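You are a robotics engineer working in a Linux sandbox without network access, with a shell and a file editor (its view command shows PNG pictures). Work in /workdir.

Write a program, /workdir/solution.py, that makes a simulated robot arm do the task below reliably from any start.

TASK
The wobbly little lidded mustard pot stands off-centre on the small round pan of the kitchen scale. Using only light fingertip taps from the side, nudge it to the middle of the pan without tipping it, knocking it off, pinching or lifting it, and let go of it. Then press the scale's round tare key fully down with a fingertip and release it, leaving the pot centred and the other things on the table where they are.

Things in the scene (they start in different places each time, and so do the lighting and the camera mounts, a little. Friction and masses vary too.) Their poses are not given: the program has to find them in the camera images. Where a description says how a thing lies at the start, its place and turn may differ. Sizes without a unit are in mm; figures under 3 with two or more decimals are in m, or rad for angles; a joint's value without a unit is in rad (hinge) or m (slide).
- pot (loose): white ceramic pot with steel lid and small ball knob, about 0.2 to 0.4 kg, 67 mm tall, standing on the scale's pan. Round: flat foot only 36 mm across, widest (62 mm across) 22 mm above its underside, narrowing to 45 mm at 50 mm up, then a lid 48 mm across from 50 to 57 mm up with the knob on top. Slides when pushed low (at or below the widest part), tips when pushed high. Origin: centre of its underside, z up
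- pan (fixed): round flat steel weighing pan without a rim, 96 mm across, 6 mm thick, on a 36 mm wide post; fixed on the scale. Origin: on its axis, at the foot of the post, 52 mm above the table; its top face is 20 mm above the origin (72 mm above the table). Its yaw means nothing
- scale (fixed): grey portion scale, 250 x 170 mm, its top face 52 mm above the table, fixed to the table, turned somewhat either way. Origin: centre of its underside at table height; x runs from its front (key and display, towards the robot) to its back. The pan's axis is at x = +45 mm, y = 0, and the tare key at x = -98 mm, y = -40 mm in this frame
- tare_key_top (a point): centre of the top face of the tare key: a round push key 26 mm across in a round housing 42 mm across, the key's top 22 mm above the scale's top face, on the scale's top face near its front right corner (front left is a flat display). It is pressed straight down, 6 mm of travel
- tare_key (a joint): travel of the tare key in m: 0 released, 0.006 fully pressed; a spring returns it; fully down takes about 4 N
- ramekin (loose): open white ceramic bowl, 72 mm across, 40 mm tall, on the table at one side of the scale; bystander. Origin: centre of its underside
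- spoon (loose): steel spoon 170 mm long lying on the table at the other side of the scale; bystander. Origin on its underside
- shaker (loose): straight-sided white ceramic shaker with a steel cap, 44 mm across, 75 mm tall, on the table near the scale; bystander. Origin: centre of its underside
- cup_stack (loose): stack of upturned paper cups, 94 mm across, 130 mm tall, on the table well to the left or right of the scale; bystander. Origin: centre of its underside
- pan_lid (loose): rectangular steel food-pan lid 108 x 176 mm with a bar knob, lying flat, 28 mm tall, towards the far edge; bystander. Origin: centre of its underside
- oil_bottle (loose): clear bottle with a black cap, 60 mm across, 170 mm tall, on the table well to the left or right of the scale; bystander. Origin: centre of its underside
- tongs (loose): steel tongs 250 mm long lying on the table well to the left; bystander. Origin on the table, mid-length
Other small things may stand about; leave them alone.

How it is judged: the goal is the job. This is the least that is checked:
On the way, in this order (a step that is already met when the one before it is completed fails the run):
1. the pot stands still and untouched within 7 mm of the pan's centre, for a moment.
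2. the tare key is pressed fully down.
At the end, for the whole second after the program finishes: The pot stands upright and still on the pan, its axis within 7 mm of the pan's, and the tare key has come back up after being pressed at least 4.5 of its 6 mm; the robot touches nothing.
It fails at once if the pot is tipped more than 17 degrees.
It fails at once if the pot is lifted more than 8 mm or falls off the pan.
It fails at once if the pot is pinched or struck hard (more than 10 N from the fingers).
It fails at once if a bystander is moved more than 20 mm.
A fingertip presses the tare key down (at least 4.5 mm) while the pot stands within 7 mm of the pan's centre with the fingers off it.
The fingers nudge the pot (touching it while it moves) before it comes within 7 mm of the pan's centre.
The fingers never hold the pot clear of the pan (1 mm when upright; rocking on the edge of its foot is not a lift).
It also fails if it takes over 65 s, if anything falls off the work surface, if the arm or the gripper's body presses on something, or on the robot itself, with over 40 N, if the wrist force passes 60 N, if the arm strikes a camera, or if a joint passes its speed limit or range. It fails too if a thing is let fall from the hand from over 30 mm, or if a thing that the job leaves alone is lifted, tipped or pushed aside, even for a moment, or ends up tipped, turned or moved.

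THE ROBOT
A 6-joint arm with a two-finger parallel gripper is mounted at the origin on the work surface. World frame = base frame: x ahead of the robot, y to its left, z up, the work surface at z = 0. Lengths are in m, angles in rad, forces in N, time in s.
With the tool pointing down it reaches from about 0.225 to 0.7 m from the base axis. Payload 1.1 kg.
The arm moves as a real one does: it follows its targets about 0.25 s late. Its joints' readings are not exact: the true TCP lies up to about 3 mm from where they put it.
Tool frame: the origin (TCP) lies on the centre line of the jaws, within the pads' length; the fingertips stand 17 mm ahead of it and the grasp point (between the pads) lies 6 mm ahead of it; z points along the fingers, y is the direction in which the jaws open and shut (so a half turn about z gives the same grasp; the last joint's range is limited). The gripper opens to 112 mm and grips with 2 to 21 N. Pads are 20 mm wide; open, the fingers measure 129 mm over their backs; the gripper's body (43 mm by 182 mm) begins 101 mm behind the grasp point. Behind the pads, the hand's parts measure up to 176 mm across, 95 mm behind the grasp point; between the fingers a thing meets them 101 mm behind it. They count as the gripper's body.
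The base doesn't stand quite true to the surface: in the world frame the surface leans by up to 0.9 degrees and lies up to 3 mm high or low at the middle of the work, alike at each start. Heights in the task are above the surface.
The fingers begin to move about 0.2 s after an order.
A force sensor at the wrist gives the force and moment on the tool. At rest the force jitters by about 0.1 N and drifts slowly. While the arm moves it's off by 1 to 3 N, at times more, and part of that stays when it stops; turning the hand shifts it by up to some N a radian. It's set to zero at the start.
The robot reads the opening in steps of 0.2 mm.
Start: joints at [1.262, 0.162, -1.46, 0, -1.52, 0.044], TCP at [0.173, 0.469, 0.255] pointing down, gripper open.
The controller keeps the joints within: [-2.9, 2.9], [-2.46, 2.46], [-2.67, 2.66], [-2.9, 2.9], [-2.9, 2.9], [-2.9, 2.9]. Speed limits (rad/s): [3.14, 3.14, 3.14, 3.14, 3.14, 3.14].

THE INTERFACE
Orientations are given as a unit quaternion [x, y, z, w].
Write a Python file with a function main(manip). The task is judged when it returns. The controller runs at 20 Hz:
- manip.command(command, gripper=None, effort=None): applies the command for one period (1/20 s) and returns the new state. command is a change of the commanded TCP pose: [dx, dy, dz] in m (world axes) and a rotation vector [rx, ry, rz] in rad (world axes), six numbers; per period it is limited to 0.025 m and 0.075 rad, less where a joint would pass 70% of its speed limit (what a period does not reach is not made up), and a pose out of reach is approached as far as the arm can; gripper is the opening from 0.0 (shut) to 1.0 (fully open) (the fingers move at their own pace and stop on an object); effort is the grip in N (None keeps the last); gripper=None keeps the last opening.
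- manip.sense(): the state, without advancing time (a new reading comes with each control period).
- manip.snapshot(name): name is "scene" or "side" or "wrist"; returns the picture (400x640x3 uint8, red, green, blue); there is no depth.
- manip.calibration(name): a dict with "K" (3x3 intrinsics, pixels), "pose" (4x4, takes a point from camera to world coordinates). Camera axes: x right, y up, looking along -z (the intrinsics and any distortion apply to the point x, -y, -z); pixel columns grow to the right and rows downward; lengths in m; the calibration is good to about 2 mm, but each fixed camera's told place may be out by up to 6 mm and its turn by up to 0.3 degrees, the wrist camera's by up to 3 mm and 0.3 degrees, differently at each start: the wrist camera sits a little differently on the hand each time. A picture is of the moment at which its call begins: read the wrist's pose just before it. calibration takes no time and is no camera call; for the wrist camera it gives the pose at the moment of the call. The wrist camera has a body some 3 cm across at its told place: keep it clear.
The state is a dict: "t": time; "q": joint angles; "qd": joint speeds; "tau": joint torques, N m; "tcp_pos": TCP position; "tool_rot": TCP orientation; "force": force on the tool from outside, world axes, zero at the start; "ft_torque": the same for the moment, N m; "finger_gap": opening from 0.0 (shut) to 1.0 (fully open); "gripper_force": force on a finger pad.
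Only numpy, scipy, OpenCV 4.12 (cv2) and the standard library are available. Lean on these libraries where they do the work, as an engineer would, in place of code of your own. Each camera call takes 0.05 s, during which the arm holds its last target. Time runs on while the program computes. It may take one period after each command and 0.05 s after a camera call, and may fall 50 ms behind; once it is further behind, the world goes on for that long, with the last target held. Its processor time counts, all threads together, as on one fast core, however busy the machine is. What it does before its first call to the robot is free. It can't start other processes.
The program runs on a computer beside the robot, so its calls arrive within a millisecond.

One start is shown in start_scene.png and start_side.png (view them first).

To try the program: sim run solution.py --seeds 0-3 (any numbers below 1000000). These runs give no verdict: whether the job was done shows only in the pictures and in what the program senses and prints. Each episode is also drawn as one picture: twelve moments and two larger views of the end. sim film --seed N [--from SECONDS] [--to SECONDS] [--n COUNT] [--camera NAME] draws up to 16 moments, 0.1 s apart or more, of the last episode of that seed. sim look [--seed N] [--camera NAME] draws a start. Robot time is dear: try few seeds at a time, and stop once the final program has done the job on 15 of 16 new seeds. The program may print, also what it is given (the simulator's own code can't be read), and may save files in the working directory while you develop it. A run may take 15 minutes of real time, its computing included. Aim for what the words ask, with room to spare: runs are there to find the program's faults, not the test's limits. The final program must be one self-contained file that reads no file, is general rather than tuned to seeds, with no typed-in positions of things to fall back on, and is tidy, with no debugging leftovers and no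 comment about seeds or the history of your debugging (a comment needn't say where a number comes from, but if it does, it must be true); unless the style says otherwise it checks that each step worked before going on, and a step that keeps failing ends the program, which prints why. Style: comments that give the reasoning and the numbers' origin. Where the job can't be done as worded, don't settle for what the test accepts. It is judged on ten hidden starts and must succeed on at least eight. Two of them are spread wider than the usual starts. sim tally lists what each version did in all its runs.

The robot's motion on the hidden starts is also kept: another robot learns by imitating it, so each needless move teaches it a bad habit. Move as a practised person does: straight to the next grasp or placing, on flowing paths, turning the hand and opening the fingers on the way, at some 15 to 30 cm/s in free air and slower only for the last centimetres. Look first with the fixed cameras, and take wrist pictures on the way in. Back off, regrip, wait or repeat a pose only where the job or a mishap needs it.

View /workdir/start_scene.png

View /workdir/start_side.png

```bash
cd /workdir; ls -la; sim --help; sim run --help; sim look --help; sim film --help; python3 -c "import cv2,scipy,numpy;print(cv2.__version__,scipy.__version__,numpy.__version__)"; nproc
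```

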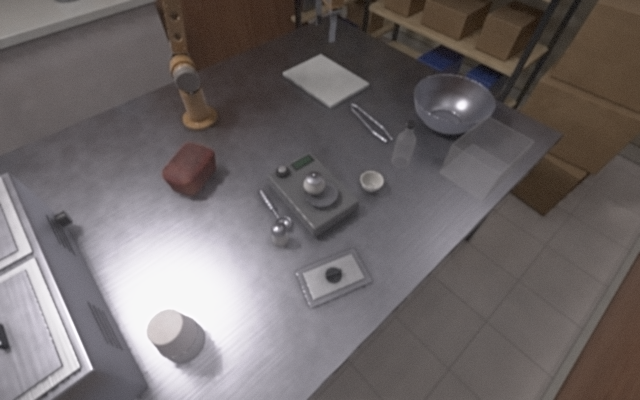

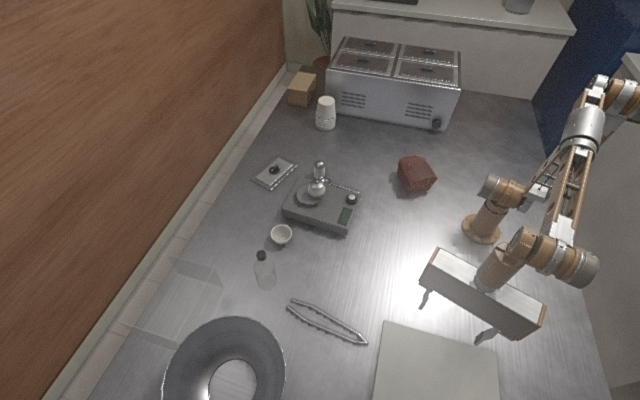

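```text
total 668
drwxr-xr-x  3 agent agent   4096 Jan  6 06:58 .
drwxr-xr-x 23 root  root    4096 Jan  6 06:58 ..
drwxr-xr-x  2 agent agent   4096 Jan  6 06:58 pics
-rw-r--r--  1 agent agent 322244 Jan  1  1970 start_scene.png
-rw-r--r--  1 agent agent 347496 Jan  1  1970 start_side.png
usage: sim [-h] {run,look,film,tally} ...

positional arguments:
  {run,look,film,tally}

options:
  -h, --help            show this help message and exit
usage: sim run [-h] [--seeds SEEDS] [--film] program

positional arguments:
  program

options:
  -h, --help     show this help message and exit
  --seeds SEEDS
  --film
usage: sim look [-h] [--seed SEED] [--camera CAMERA]

options:
  -h, --help       show this help message and exit
  --seed SEED
  --camera CAMERA
usage: sim film [-h] [--seed SEED] [--from START] [--to STOP] [--n N]
                [--camera CAMERA]

options:
  -h, --help       show this help message and exit
  --seed SEED
  --from START
  --to STOP
  --n N
  --camera CAMERA
4.12.0 1.16.1 2.3.5
4
```

```bash
cd /workdir; for s in 1 2; do sim look --seed $s; done; sim look --seed 1 --camera wrist; ls pics
cat > cap0.py <<'E'
import numpy as np, cv2, pickle, time
def main(manip):
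    s=manip.sense(); print(s)
    d={}
    for n in ("scene","side","wrist"):
        c=manip.calibration(n); print(n,c)
        d[n]=(manip.snapshot(n),c)
    d['s']=s
    pickle.dump(d,open('/workdir/data/start_%d.pkl'%int(time.time()*1000),'wb'))
E
mkdir -p data; sim run cap0.py --seeds 0; ls data pics
```

```text
picture: /workdir/pics/look_1.png
picture: /workdir/pics/look_2.png
picture: /workdir/pics/look_3.png
look_1.png
look_2.png
look_3.png
seed 0: ran (1.45 s)
  peaks (forces smoothed over 0.04 s; joint_speed as a share of its limit): {'wrist_N': 0.49, 'joint_speed': 0.0}
  printed:
    {'t': 0.0, 'q': array([ 1.26429612,  0.16481262, -1.46655136,  0.00282073, -1.51715312,
            0.04347962]), 'qd': array([-0.00279724, -0.01066095,  0.0131505 , -0.00171099,  0.00315272,
            0.00066899]), 'tau': array([-8.94208611e-02, -1.00296928e+01,  7.67537985e+00, -4.46194176e-01,
           -5.11777100e-02,  4.05359623e-03]), 'tcp_pos': array([0.1705088 , 0.46888038, 0.25080047]), 'tool_rot': array([ 0.81945449,  0.57313207, -0.00360454,  0.00098837]), 'force': array([0., 0., 0.]), 'ft_torque': array([-7.68901609e-05, -1.08186913e-03,  6.54433887e-04]), 'gripper_force': 0.0, 'finger_gap': 1.000116487455197}
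    scene {'K': array([[328.3362114 ,   0.        , 317.54970913],
           [  0.        , 328.3362114 , 194.87565454],
           [  0.        ,   0.        ,   1.        ]]), 'pose': array([[ 0.67878236, -0.59526235,  0.43002006,  1.03059444],
           [ 0.73430543,  0.54456034, -0.40527716, -0.34544458],
           [ 0.00707437,  0.59086105,  0.80674232,  0.85543918],
           [ 0.        ,  0.        ,  0.        ,  1.        ]])}
    side {'K': array([[317.63357704,   0.        , 310.44171449],
           [  0.        , 317.63357704, 194.37791127],
           [  0.        ,   0.        ,   1.        ]]), 'pose': array([[-0.94465142,  0.25056885, -0.2117757 ,  0.38213177],
           [-0.32771129, -0.69026063,  0.64509346,  0.77466736],
           [ 0.0154599 ,  0.67878974,  0.73416992,  0.90965255],
           [ 0.        ,  0.        ,  0.        ,  1.        ]])}
    wrist {'K': array([[284.06335037,   0.        , 319.44964064],
           [  0.        , 284.06335037, 198.27025884],
           [  0.        ,   0.        ,   1.        ]]), 'pose': array([[ 0.9393256 ,  0.32781796,  0.10100895,  0.21324278],
           [-0.34301079,  0.90048583,  0.26733661,  0.54201514],
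           [-0.00331939, -0.28576328,  0.95829449,  0.40634642],
           [ 0.        ,  0.        ,  0.        ,  1.        ]])}
1 run
data:
start_1799218710275.pkl

pics:
look_1.png
look_2.png
look_3.png
```

View /workdir/pics/look_1.png

View /workdir/pics/look_2.png

View /workdir/pics/look_3.png

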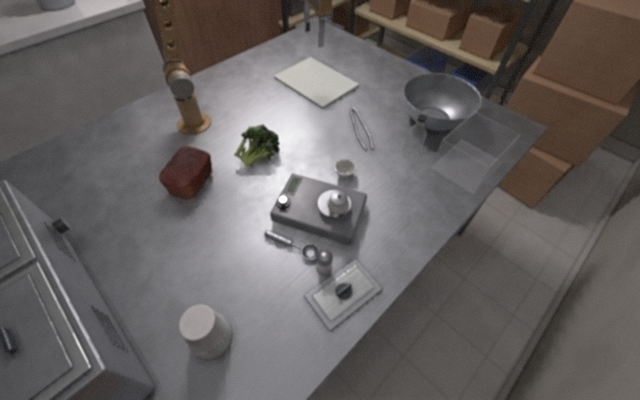

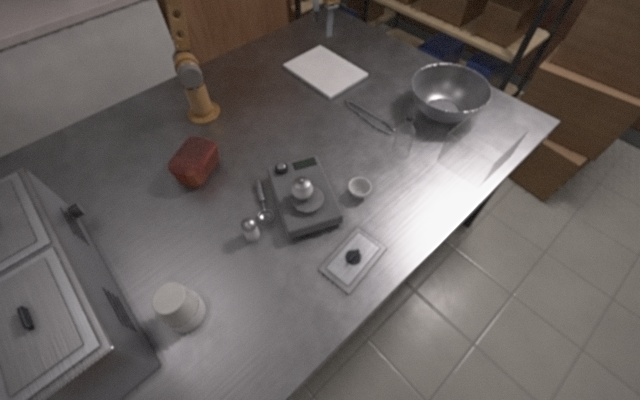

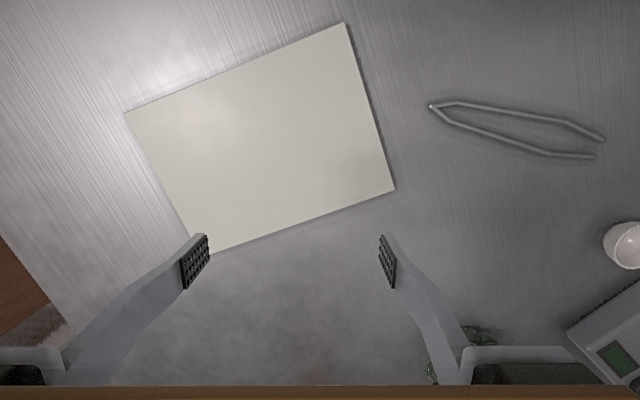

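```bash
cd /workdir; sed -i 's/print(s)//; s/; print(n,c)//' cap0.py; sed -i 's/s=manip.sense(); $/s=manip.sense()/' cap0.py; for s in 1 2 3 4 5 6 7; do sim run cap0.py --seeds $s | head -1; done; i=0; for f in $(ls data/start_1*.pkl | sort); do mv $f data/s$i.pkl; i=$((i+1)); done; ls data
cat > util.py <<'E'
import numpy as np, cv2, pickle
def proj(c,P):
    T=c['pose'];K=c['K'];p=(np.asarray(P)-T[:3,3])@T[:3,:3]
    return np.stack([K[0,2]+K[0,0]*p[...,0]/-p[...,2],K[1,2]+K[1,1]*p[...,1]/p[...,2]],-1)
def rect(im,c,z,x0,x1,y0,y1,r):
    X,Y=np.meshgrid(np.arange(x0,x1,r),np.arange(y1,y0,-r))
    uv=proj(c,np.stack([X,Y,X*0+z],-1)).astype(np.float32)
    return cv2.remap(im,uv[...,0],uv[...,1],cv2.INTER_CUBIC)
E
cat > v.py <<'E'
from util import *
rows=[]
for s in range(8):
    d=pickle.load(open(f'data/s{s}.pkl','rb'))
    rows.append(np.hstack([rect(*d[n],0.052,0.25,0.75,-0.25,0.25,0.00125) for n in('scene','side')]))
cv2.imwrite('o.png',np.vstack([np.hstack(rows[i:i+2]) for i in range(0,8,2)])[...,::-1])
E
python3 v.py
```

View /workdir/o.png

```text
seed 1: ran (1.45 s)
seed 2: ran (1.45 s)
seed 3: ran (1.45 s)
seed 4: ran (1.45 s)
seed 5: ran (1.45 s)
seed 6: ran (1.45 s)
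seed 7: ran (1.45 s)
s0.pkl
s1.pkl
s2.pkl
s3.pkl
s4.pkl
s5.pkl
s6.pkl
s7.pkl
```

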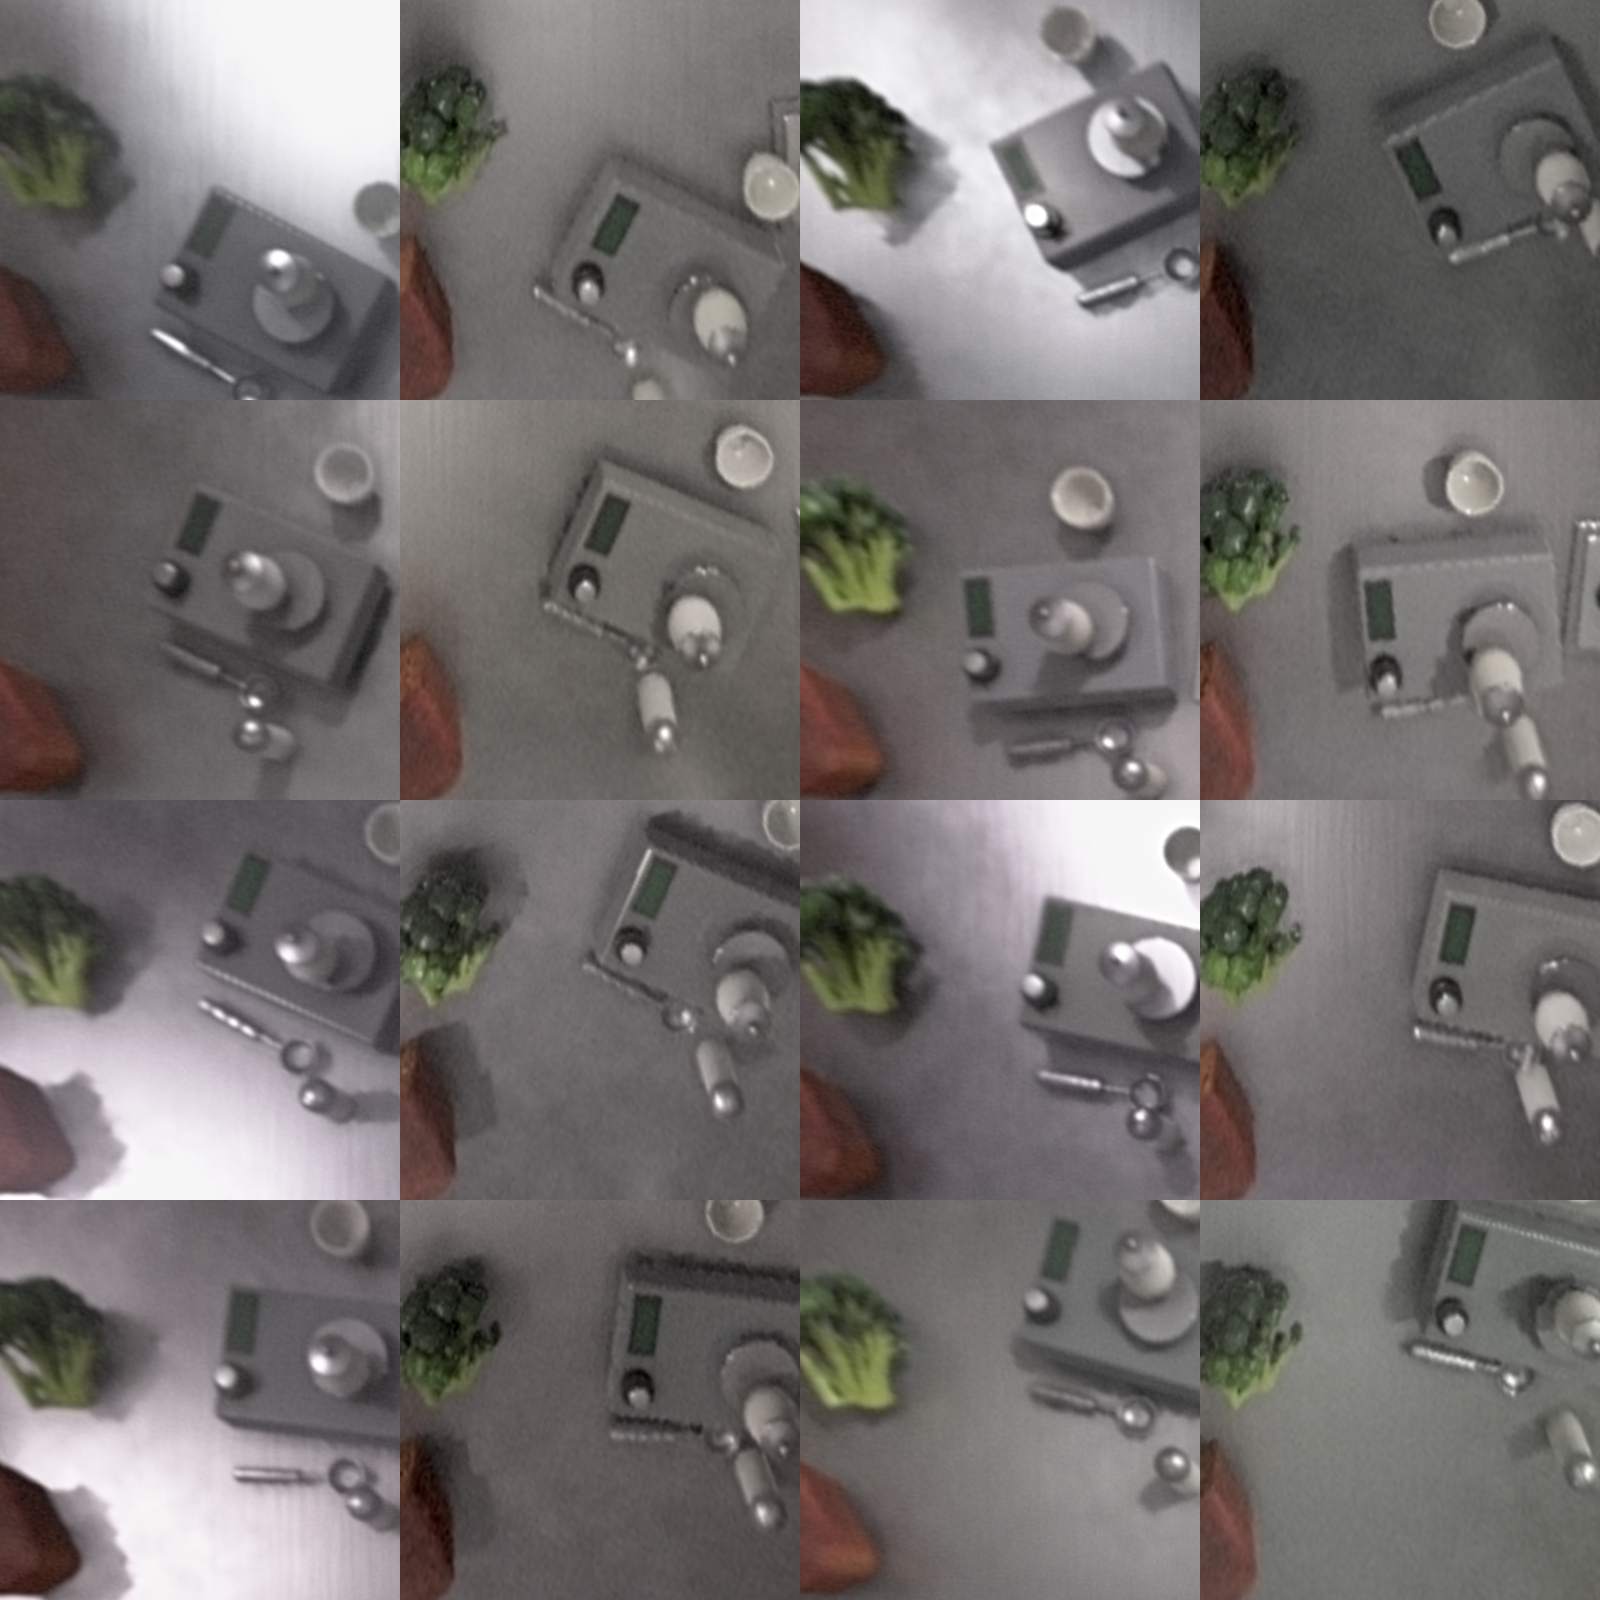

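```bash
cd /workdir; cat > coarse.py <<'E'
from util import *
import time
TOP=0.052
def rot2(a): return np.array([[np.cos(a),-np.sin(a)],[np.sin(a),np.cos(a)]])
def plan_view(im,c,z,x0,y0,nx,ny,r):
    X,Y=np.meshgrid(x0+r*np.arange(nx),y0+r*np.arange(ny))
    uv=proj(c,np.stack([X,Y,X*0+z],-1)).astype(np.float32)
    return cv2.remap(im,uv[...,0],uv[...,1],cv2.INTER_LINEAR,borderMode=cv2.BORDER_REPLICATE)
def find(views):
    r=0.003;x0,y0=0.2,-0.42;nx,ny=220,280
    n=24
    g=np.arange(-n,n+1)*r
    X,Y=np.meshgrid(g,g)
    yaws=np.radians(np.arange(-64,65,4))
    maps=[]
    for im,c in views:
        f=im.astype(np.float32)+8
        L=np.log(f)
        lum=L.mean(2); green=L[...,1]-0.5*(L[...,0]+L[...,2])
        lumT=plan_view(lum,c,TOP,x0,y0,nx,ny,r); gT=plan_view(green,c,TOP,x0,y0,nx,ny,r)
        lumK=plan_view(lum,c,TOP+0.022,x0,y0,nx,ny,r)
        lumH=plan_view(lum,c,TOP+0.010,x0,y0,nx,ny,r)
        R=np.hypot(X,Y)
        def mean(img,m): return cv2.filter2D(img,-1,(m/m.sum()).astype(np.float32),borderType=cv2.BORDER_REPLICATE)
        cap=mean(lumK,R<0.009); ring=mean(lumH,(R>0.013)&(R<0.021)); out=mean(lumH,(R>0.027)&(R<0.036))
        key=np.clip(np.minimum(cap-ring,0.5),-.5,None)+np.clip(out-ring,-.5,0.4)
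        key=cv2.dilate(key,np.ones((3,3)))*0.5+key*0.5
        S=[]
        for a in yaws:
            u=X*np.cos(a)+Y*np.sin(a); v=-X*np.sin(a)+Y*np.cos(a)
            d=np.maximum(abs(u)-0.015,abs(v)-0.035)
            inn=d<0; rim=(d>0.002)&(d<0.011)
            def ncc(img,sign,floor):
                m=inn|rim; t=np.where(m,inn-inn.sum()/m.sum(),0); t=(t/np.sqrt((t**2).sum()*m.sum())).astype(np.float32)
                cov=cv2.filter2D(img,-1,t); var=mean(img*img,m)-mean(img,m)**2
                return sign*cov/np.sqrt(np.maximum(var,0)+floor**2)
            s=ncc(gT,1,0.02)+ncc(lumT,-1,0.05)
            o=rot2(a)@[0,-0.075]/r
            s+=cv2.warpAffine(key,np.array([[1,0,-o[0]],[0,1,-o[1]]]),(nx,ny))
            S.append(s)
        maps.append(np.array(S))
    tot=sum(np.array([cv2.dilate(s,np.ones((5,5))) for s in S]) for S in maps)
    k,j,i=np.unravel_index(tot.argmax(),tot.shape)
    t2=tot.copy(); t2[:,max(j-15,0):j+15,max(i-15,0):i+15]=-9
    res=[]
    for S in maps:
        k0=max(k-2,0); w=S[k0:k+3,j-5:j+6,i-5:i+6]; a,b,cc=np.unravel_index(w.argmax(),w.shape)
        yaw=yaws[k0+a]; disp=np.array([x0+r*(i-5+cc),y0+r*(j-5+b)])
        res.append(np.r_[disp-rot2(yaw)@[-0.098,0.035],yaw,w.max()])
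    return np.array(res),tot.max(),t2.max()
if __name__=='__main__':
    np.set_printoptions(precision=3,suppress=True)
    for s in range(8):
        d=pickle.load(open(f'data/s{s}.pkl','rb'));t=time.process_time()
        print(s,*find([d['scene'],d['side']]),time.process_time()-t)
E
python3 coarse.py
```

```text
0 [[ 0.587 -0.108 -0.419  2.093]
 [ 0.588 -0.107 -0.489  2.592]] 4.6762 1.7379684 1.197633171
1 [[0.63  0.051 0.489 2.297]
 [0.624 0.054 0.489 2.624]] 4.921157 2.49004 1.052375264
2 [[ 0.577  0.027 -0.349  2.479]
 [ 0.584  0.021 -0.419  2.625]] 5.0097475 1.9732087 1.0102522880000002
3 [[ 0.575 -0.033  0.14   2.515]
 [ 0.576 -0.04   0.07   2.575]] 5.0604177 2.2871907 1.0343434679999994
4 [[ 0.64   0.078 -0.349  2.358]
 [ 0.639  0.064 -0.489  2.46 ]] 4.7728324 1.8527255 1.0578597169999995
5 [[ 0.658  0.026 -0.209  2.37 ]
 [ 0.661  0.029 -0.209  2.638]] 5.007958 2.1916919 1.072131272
6 [[ 0.649  0.054 -0.07   2.26 ]
 [ 0.649  0.048 -0.14   2.603]] 4.8252773 2.1304932 1.0416761700000006
7 [[ 0.66   0.125 -0.279  2.421]
 [ 0.669  0.119 -0.279  2.473]] 4.894206 1.9916561 1.0582055970000006
```

```bash
cd /workdir; (sed -n '/^import/p;/^def proj/,/^def rect/p' util.py | sed '$d'; sed -n '2,/^if __name__/p' coarse.py | sed '$d'; cat <<'E'
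from scipy.spatial.transform import Rotation as Ro
def down(yaw,tilt=0): return Ro.from_euler('z',yaw)*Ro.from_euler('y',-tilt)*Ro.from_euler('x',np.pi)
def main(manip):
    v=[(manip.snapshot(n),manip.calibration(n)) for n in('scene','side')]
    res,_,_=find(v); x,y,a,_=res.mean(0)
    pan=np.array([x,y])+rot2(a)@[0.045,0]; key=np.array([x,y])+rot2(a)@[-0.098,-0.04]
    s=manip.sense(); P=[s['tcp_pos'].copy(),Ro.from_quat(s['tool_rot'])]
    log=[];pics=[]
    def snap():
        s=manip.sense();c=manip.calibration('wrist');pics.append((manip.snapshot('wrist'),c,s))
    def go(p,R,T,every=0):
        n=int(T*20);p0,R0=P;rv=(R*R0.inv()).as_rotvec();l=0
        for i in range(1,n+1):
            u=i/n;u=u*u*(3-2*u)
            s=manip.command(np.r_[(p-p0)*(u-l),rv*(u-l)],gripper=0.0,effort=5);l=u
            log.append((s,p0+(p-p0)*u))
            if every and i%every==0: snap()
        P[:]=[np.array(p),R]
    def hold(n):
        for i in range(n): log.append((manip.command(np.zeros(6)),P[0]))
        snap()
    go(np.r_[pan+[-0.08,0],0.2],down(0),3,10);hold(8)
    go(np.r_[pan+[-0.09,0],0.11],down(0),1);hold(8)
    go(np.r_[key,0.11],down(0),1);hold(8)
    go(np.r_[pan+[0,0.07],0.19],down(-1.5,0.3),2,10);hold(8)
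    go(np.r_[0.80,0.1,0.19],down(-1.5),2);hold(8)
    pickle.dump(dict(v=v,log=log,pics=pics,res=res),open('/workdir/data/hover.pkl','wb'))
E
) > cap1.py; sim run cap1.py --seeds 3
python3 -c "
from util import *
np.set_printoptions(precision=4,suppress=True,linewidth=160)
d=pickle.load(open('data/hover.pkl','rb'))
for s,p in d['log'][::4]: print(round(s['t'],2),p,s['tcp_pos'],s['q'],s['force'].round(1),round(s['finger_gap'],3))
P=d['pics'];print(len(P))
ims=[P[i][0] for i in (3,4,6,7,8,13)]
cv2.imwrite('o.png',np.vstack([np.hstack(ims[i:i+2]) for i in (0,2,4)])[...,::-1])
"
```

View /workdir/o.png

```text
seed 3: ran (14.33 s, 1.18 s of it while the program computed)
  peaks (forces smoothed over 0.04 s; joint_speed as a share of its limit): {'wrist_N': 1.1, 'joint_speed': 0.52}
seed 3 drawn, picture: /workdir/pics/film_9_3.png
1 run
1.33 [0.1708 0.4685 0.2508] [0.1705 0.4689 0.2509] [ 1.2644  0.1648 -1.4665  0.0028 -1.5171  0.0435] [-0.1 -0.2 -0.5] 1.0
1.53 [0.1777 0.4591 0.2498] [0.1718 0.4683 0.2515] [ 1.2618  0.1633 -1.4666  0.0023 -1.5172  0.0437] [-0.3 -0.4 -0.3] 0.974
1.73 [0.1929 0.4385 0.2477] [0.1795 0.4596 0.2534] [ 1.2424  0.1457 -1.4824  0.0008 -1.5151  0.0475] [ 0.8 -0.6  0.8] 0.752
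1.98 [0.215  0.4086 0.2447] [0.1964 0.4377 0.2523] [ 1.1947  0.1087 -1.5261 -0.0001 -1.5064  0.0539] [ 0.2  0.  -0.1] 0.452
2.18 [0.2427 0.3711 0.2409] [0.2159 0.412  0.2499] [ 1.1355  0.0708 -1.5726 -0.0005 -1.4975  0.0577] [-0.5  0.1 -0.6] 0.212
2.43 [0.2747 0.3278 0.2365] [0.2494 0.3678 0.2457] [ 1.0253  0.0174 -1.6378 -0.0013 -1.4853  0.0568] [-0.1 -0.8  1.5] 0.004
2.63 [0.3096 0.2805 0.2317] [0.2754 0.3326 0.242 ] [ 0.931  -0.0155 -1.6791 -0.0014 -1.4758  0.0474] [ 0.9  0.8 -1.7] 0.004
2.83 [0.3461 0.231  0.2267] [0.3082 0.2893 0.2376] [ 0.8069 -0.0389 -1.7122 -0.0018 -1.4655  0.0283] [0.2 0.3 0.6] 0.004
3.08 [0.383  0.1811 0.2216] [0.3498 0.2323 0.2322] [ 0.6406 -0.0457 -1.7311 -0.0029 -1.452   0.0029] [-2.2 -0.5 -1.3] 0.004
3.28 [0.4189 0.1325 0.2167] [0.3791 0.1891 0.227 ] [ 0.5163 -0.032  -1.7297 -0.0026 -1.4425 -0.019 ] [ 1.2 -0.2 -0.6] 0.004
3.53 [0.4525 0.087  0.2121] [0.4208 0.1312 0.2209] [ 0.3537  0.0157 -1.6965 -0.0028 -1.4291 -0.0395] [-0.7  0.8 -0.4] 0.004
3.73 [0.4825 0.0464 0.2079] [0.4475 0.0929 0.2173] [ 0.2547  0.0614 -1.6576 -0.0032 -1.4249 -0.0447] [-0.3 -0.6  1.1] 0.004
3.93 [0.5076 0.0125 0.2045] [0.4758 0.0552 0.2135] [ 0.1631  0.1184 -1.6047 -0.0031 -1.4193 -0.0457] [0.3 0.8 0.9] 0.004
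4.18 [ 0.5264 -0.013   0.2019] [0.5055 0.0134 0.2096] [ 0.0718  0.1855 -1.5376 -0.0033 -1.4148 -0.0364] [ 0.7 -0.2 -1.5] 0.004
4.38 [ 0.5376 -0.0282  0.2004] [ 0.5236 -0.0071  0.2074] [ 0.0302  0.2319 -1.4879 -0.0031 -1.4169 -0.026 ] [-0.6 -0.7 -0.2] 0.004
4.63 [ 0.5403 -0.0318  0.2   ] [ 0.5384 -0.0248  0.2052] [-0.0038  0.2698 -1.4466 -0.0028 -1.4168 -0.0168] [-0.6  0.3 -0.2] 0.004
4.83 [ 0.5403 -0.0318  0.2   ] [ 0.5414 -0.0313  0.2048] [-0.0158  0.2796 -1.4355 -0.0026 -1.4193 -0.0142] [-0.2  0.4 -0.3] 0.004
5.08 [ 0.5402 -0.0318  0.1993] [ 0.5414 -0.0292  0.2047] [-0.0124  0.2823 -1.4324 -0.0021 -1.4237 -0.0142] [ 0.4 -1.  -0.1] 0.004
5.28 [ 0.5388 -0.0318  0.1859] [ 0.5435 -0.0302  0.2043] [-0.0142  0.2828 -1.4327 -0.002  -1.4161 -0.0137] [ 0.1 -0.2 -0.5] 0.004
5.48 [ 0.5361 -0.0318  0.1617] [ 0.5421 -0.0311  0.192 ] [-0.0158  0.2848 -1.4585 -0.002  -1.3889 -0.0134] [-0.3 -0.3  0.2] 0.004
5.68 [ 0.5331 -0.0318  0.1354] [ 0.5392 -0.0315  0.1696] [-0.0165  0.2906 -1.5033 -0.0022 -1.3405 -0.0133] [-0.5 -0.1  0.5] 0.004
5.88 [ 0.5309 -0.0318  0.1155] [ 0.5362 -0.0316  0.145 ] [-0.0167  0.2998 -1.5496 -0.0024 -1.2858 -0.0132] [-1.   1.2 -0.3] 0.004
6.08 [ 0.5303 -0.0318  0.11  ] [ 0.5339 -0.0316  0.1258] [-0.0167  0.309  -1.5839 -0.0025 -1.2427 -0.0131] [-0.2 -0.3 -1. ] 0.004
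6.28 [ 0.5303 -0.0318  0.11  ] [ 0.533  -0.0316  0.1177] [-0.0167  0.3131 -1.5982 -0.0026 -1.2235 -0.0131] [ 0.  -0.1 -0.1] 0.004
6.53 [ 0.53   -0.0322  0.11  ] [ 0.5328 -0.0316  0.1153] [-0.0167  0.3143 -1.6024 -0.0026 -1.2176 -0.0131] [-0.4 -0.   0.3] 0.004
6.73 [ 0.5228 -0.0404  0.11  ] [ 0.5314 -0.0328  0.1136] [-0.0191  0.3142 -1.6065 -0.0026 -1.2158 -0.0151] [0.3 0.4 0.1] 0.004
6.93 [ 0.5099 -0.0551  0.11  ] [ 0.5257 -0.0401  0.1131] [-0.0332  0.3007 -1.625  -0.0026 -1.209  -0.0296] [ 0.3 -0.  -0.2] 0.004
7.13 [ 0.4958 -0.0712  0.11  ] [ 0.514  -0.0533  0.1143] [-0.0594  0.2741 -1.6559 -0.0026 -1.2049 -0.056 ] [ 0.9  0.1 -1.7] 0.004
7.33 [ 0.4852 -0.0832  0.11  ] [ 0.5005 -0.0682  0.1147] [-0.0905  0.246  -1.6896 -0.0026 -1.2007 -0.0871] [-1.  -0.7  0.4] 0.004
7.53 [ 0.4823 -0.0866  0.11  ] [ 0.4905 -0.0799  0.1148] [-0.1159  0.225  -1.715  -0.0025 -1.195  -0.112 ] [ 0.8 -0.5 -0.3] 0.004
7.73 [ 0.4823 -0.0866  0.11  ] [ 0.486  -0.0851  0.1147] [-0.1277  0.2162 -1.7259 -0.002  -1.1926 -0.1232] [ 0.1 -0.5  0.1] 0.004
7.98 [ 0.4825 -0.0863  0.1101] [ 0.4849 -0.0856  0.1146] [-0.1292  0.2136 -1.7291 -0.0017 -1.1918 -0.1266] [-0.3 -0.1 -0.3] 0.004
8.18 [ 0.4882 -0.0812  0.1134] [ 0.4851 -0.0856  0.1148] [-0.1288  0.2133 -1.7293 -0.0023 -1.1911 -0.114 ] [-0.1 -0.9 -0.3] 0.004
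8.38 [ 0.5001 -0.0705  0.1203] [ 0.4879 -0.0825  0.1162] [-0.1167  0.2133 -1.7266 -0.0118 -1.1885 -0.0389] [-0.7 -0.9  0.8] 0.004
8.63 [ 0.5165 -0.0556  0.1299] [ 0.5005 -0.0718  0.1251] [-0.0789  0.2146 -1.7062 -0.0368 -1.1855  0.1422] [-0.4  0.  -0.2] 0.004
8.83 [ 0.5359 -0.0381  0.1411] [ 0.5149 -0.0588  0.1334] [-0.0341  0.2261 -1.6768 -0.0701 -1.188   0.3465] [-1.2  0.3  0.3] 0.004
9.08 [ 0.5565 -0.0195  0.153 ] [ 0.5377 -0.0376  0.1465] [ 0.0364  0.2583 -1.6148 -0.1275 -1.2099  0.6771] [ 0.8  2.1 -0.5] 0.004
9.28 [ 0.5766 -0.0013  0.1647] [ 0.5547 -0.0225  0.1563] [ 0.0854  0.2937 -1.555  -0.1722 -1.2419  0.9177] [-0.6 -0.3  0.2] 0.004
9.48 [0.5947 0.015  0.1752] [ 0.5736 -0.0057  0.1673] [ 0.1349  0.3448 -1.4726 -0.2168 -1.2931  1.175 ] [-0.2 -1.3  0.9] 0.004
9.73 [0.6091 0.028  0.1835] [0.5959 0.0134 0.1792] [ 0.1832  0.4133 -1.3638 -0.2589 -1.3599  1.447 ] [-0.1 -0.9  0.2] 0.004
9.93 [0.6181 0.0362 0.1887] [0.6088 0.0251 0.1866] [ 0.2096  0.4637 -1.2835 -0.2807 -1.4154  1.6077] [-0.9 -1.   0.7] 0.004
10.18 [0.6203 0.0382 0.19  ] [0.6192 0.0348 0.1925] [ 0.2293  0.5091 -1.2106 -0.296  -1.4656  1.7339] [-0.2 -0.1 -0.4] 0.004
10.38 [0.6203 0.0382 0.19  ] [0.6216 0.0373 0.1943] [ 0.2347  0.5237 -1.1875 -0.301  -1.4842  1.7645] [-0.6 -0.1 -0.3] 0.004
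10.63 [0.6206 0.0383 0.19  ] [0.6225 0.0382 0.1945] [ 0.2367  0.5293 -1.1793 -0.3026 -1.4906  1.7724] [-0.7  0.  -0.3] 0.004
10.83 [0.628  0.0408 0.19  ] [0.6239 0.0387 0.1948] [ 0.2369  0.5336 -1.1725 -0.3024 -1.4933  1.7728] [-0.9  0.1 -0.1] 0.004
11.03 [0.6435 0.0461 0.19  ] [0.6306 0.0422 0.1948] [ 0.2347  0.5529 -1.1412 -0.2905 -1.5019  1.7646] [-0.8 -0.3 -0.2] 0.004
11.23 [0.6649 0.0535 0.19  ] [0.6446 0.0467 0.1948] [ 0.2267  0.5932 -1.0754 -0.2676 -1.5204  1.7492] [-0.9 -0.2  0.6] 0.004
11.43 [0.6901 0.0622 0.19  ] [0.6646 0.0535 0.1949] [ 0.2163  0.6542 -0.9746 -0.2351 -1.5512  1.7285] [-0.4  0.   0.2] 0.004
11.63 [0.7169 0.0714 0.19  ] [0.6889 0.0618 0.195 ] [ 0.2044  0.7356 -0.8383 -0.1961 -1.5969  1.7055] [-0.3 -1.   0.2] 0.004
11.83 [0.7431 0.0804 0.19  ] [0.7156 0.0709 0.1953] [ 0.1922  0.8397 -0.6604 -0.154  -1.6624  1.6835] [-0.2 -0.1 -1. ] 0.004
12.03 [0.7667 0.0885 0.19  ] [0.7433 0.0801 0.1965] [ 0.1807  0.9851 -0.4036 -0.1135 -1.7665  1.6642] [ 0.3 -0.4 -0.6] 0.004
12.23 [0.7854 0.095  0.19  ] [0.7604 0.0868 0.193 ] [ 0.1714  1.1354 -0.1378 -0.0787 -1.8743  1.6526] [-0.3 -0.9  0.3] 0.004
12.43 [0.7971 0.099  0.19  ] [0.7664 0.0912 0.1883] [ 0.1642  1.1938 -0.0373 -0.0476 -1.9048  1.6513] [-0.4 -0.1 -0.5] 0.004
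12.63 [0.8  0.1  0.19] [0.7691 0.094  0.1858] [ 0.1593  1.2107 -0.0098 -0.0257 -1.9081  1.6527] [-0.  -0.3 -0.3] 0.004
12.83 [0.8  0.1  0.19] [0.7701 0.095  0.1848] [ 0.157   1.2151 -0.003  -0.0165 -1.9075  1.654 ] [-0.6 -0.4  0. ] 0.004
15
```

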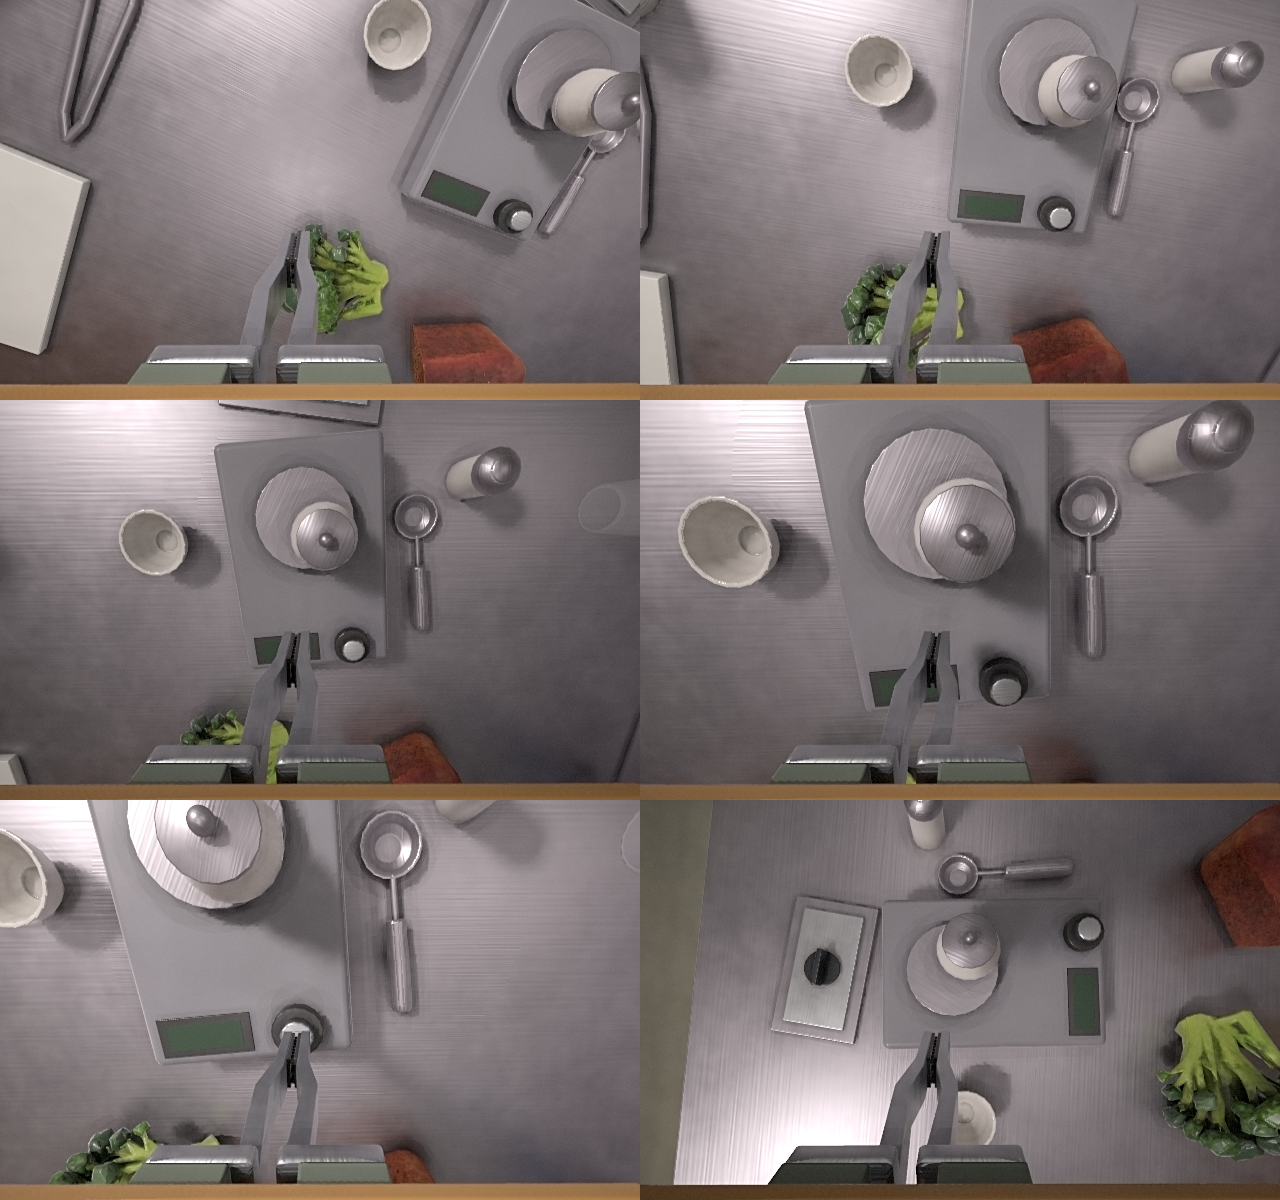

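```bash
cd /workdir; cat > kin.py <<'E'
from util import *
from scipy.spatial.transform import Rotation as Ro
from scipy.optimize import least_squares
np.set_printoptions(precision=4,suppress=True,linewidth=160)
d=pickle.load(open('data/hover.pkl','rb'))
Q=np.array([s['q'] for s,_ in d['log']]);P=np.array([s['tcp_pos'] for s,_ in d['log']]);R=Ro.from_quat([s['tool_rot'] for s,_ in d['log']])
import itertools
best=[]
for sg in itertools.product([1,-1],repeat=5):
    Rs=[Ro.from_euler('z',Q[:,0])]
    for ax,s,i in zip('yyzyz',sg,range(1,6)): Rs.append(Rs[-1]*Ro.from_euler(ax,s*Q[:,i]))
    D=Rs[-1].inv()*R; best.append(((D*D.mean().inv()).magnitude().max(),sg,Rs,D.mean().as_rotvec()))
e,sg,Rs,D=min(best,key=lambda b:b[0]);print(e,sg,D)
M=[r.as_matrix() for r in Rs]
cols={'z0':np.tile([0,0,1.],(len(Q),1)),'x1':M[0][:,:,0],'y1':M[0][:,:,1],'x2':M[1][:,:,0],'z2':M[1][:,:,2],'x3':M[2][:,:,0],'z3':M[2][:,:,2],'y4':M[3][:,:,1],'z5':M[4][:,:,2]}
A=np.stack([c.ravel() for c in cols.values()],1);x=np.linalg.lstsq(A,P.ravel(),rcond=None)[0]
print(dict(zip(cols,x.round(4))),abs(A@x-P.ravel()).max())
for im,c,s in d['pics'][5:9]:
    T=np.eye(4);T[:3,:3]=Ro.from_quat(s['tool_rot']).as_matrix();T[:3,3]=s['tcp_pos']
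    print((np.linalg.inv(T)@c['pose'])[:3], Ro.from_quat(s['tool_rot']).as_rotvec())
im,c,s=d['pics'][7]
def big(im,x,y,w,h,k): return cv2.resize(im[y:y+h,x:x+w],None,fx=k,fy=k,interpolation=cv2.INTER_CUBIC)
o=big(im,210,10,200,340,4)
Rm=Ro.from_quat(s['tool_rot']).as_matrix()
for p in [(.01,.0085,.017),(.01,-.0085,.017),(.01,0,.017),(.01,0,-.005)]:
    uv=(proj(c,s['tcp_pos']+Rm@p)-[210,10]+.5)*4; cv2.circle(o,tuple(uv.astype(int)),3,(255,0,0),-1)
im0=pickle.load(open('data/s3.pkl','rb'))['wrist'][0]
o2=np.vstack([big(im0,150,210,100,113,6),big(d['pics'][4][0],380,170,100,113,6),np.zeros((4,600,3),np.uint8)])
cv2.imwrite('o.png',np.hstack([o,o2])[...,::-1])
E
python3 kin.py
```

View /workdir/o.png

View /workdir/pics/film_9_3.png

```text
5.131674469569743e-16 (1, -1, 1, -1, 1) [0.     0.     3.1416]
{'z0': np.float64(0.1973), 'x1': np.float64(0.0), 'y1': np.float64(0.0145), 'x2': np.float64(-0.0), 'z2': np.float64(0.3835), 'x3': np.float64(-0.0), 'z3': np.float64(0.4384), 'y4': np.float64(-0.0365), 'z5': np.float64(0.2982)} 9.992007221626409e-16
[[-0.      0.9603  0.279   0.0823]
 [ 1.     -0.0002  0.0007  0.0147]
 [ 0.0008  0.279  -0.9603 -0.1562]] [3.1383 0.0435 0.0148]
[[-0.      0.9603  0.279   0.0823]
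 [ 1.     -0.0002  0.0008  0.0147]
 [ 0.0008  0.279  -0.9603 -0.1562]] [3.1391 0.0003 0.0046]
[[-0.      0.9603  0.279   0.0823]
 [ 1.     -0.0002  0.0007  0.0147]
 [ 0.0008  0.279  -0.9603 -0.1562]] [ 3.139  -0.0044  0.0114]
[[-0.      0.9603  0.279   0.0823]
 [ 1.     -0.0002  0.0008  0.0147]
 [ 0.0008  0.279  -0.9603 -0.1562]] [ 3.1391 -0.003   0.0108]
```

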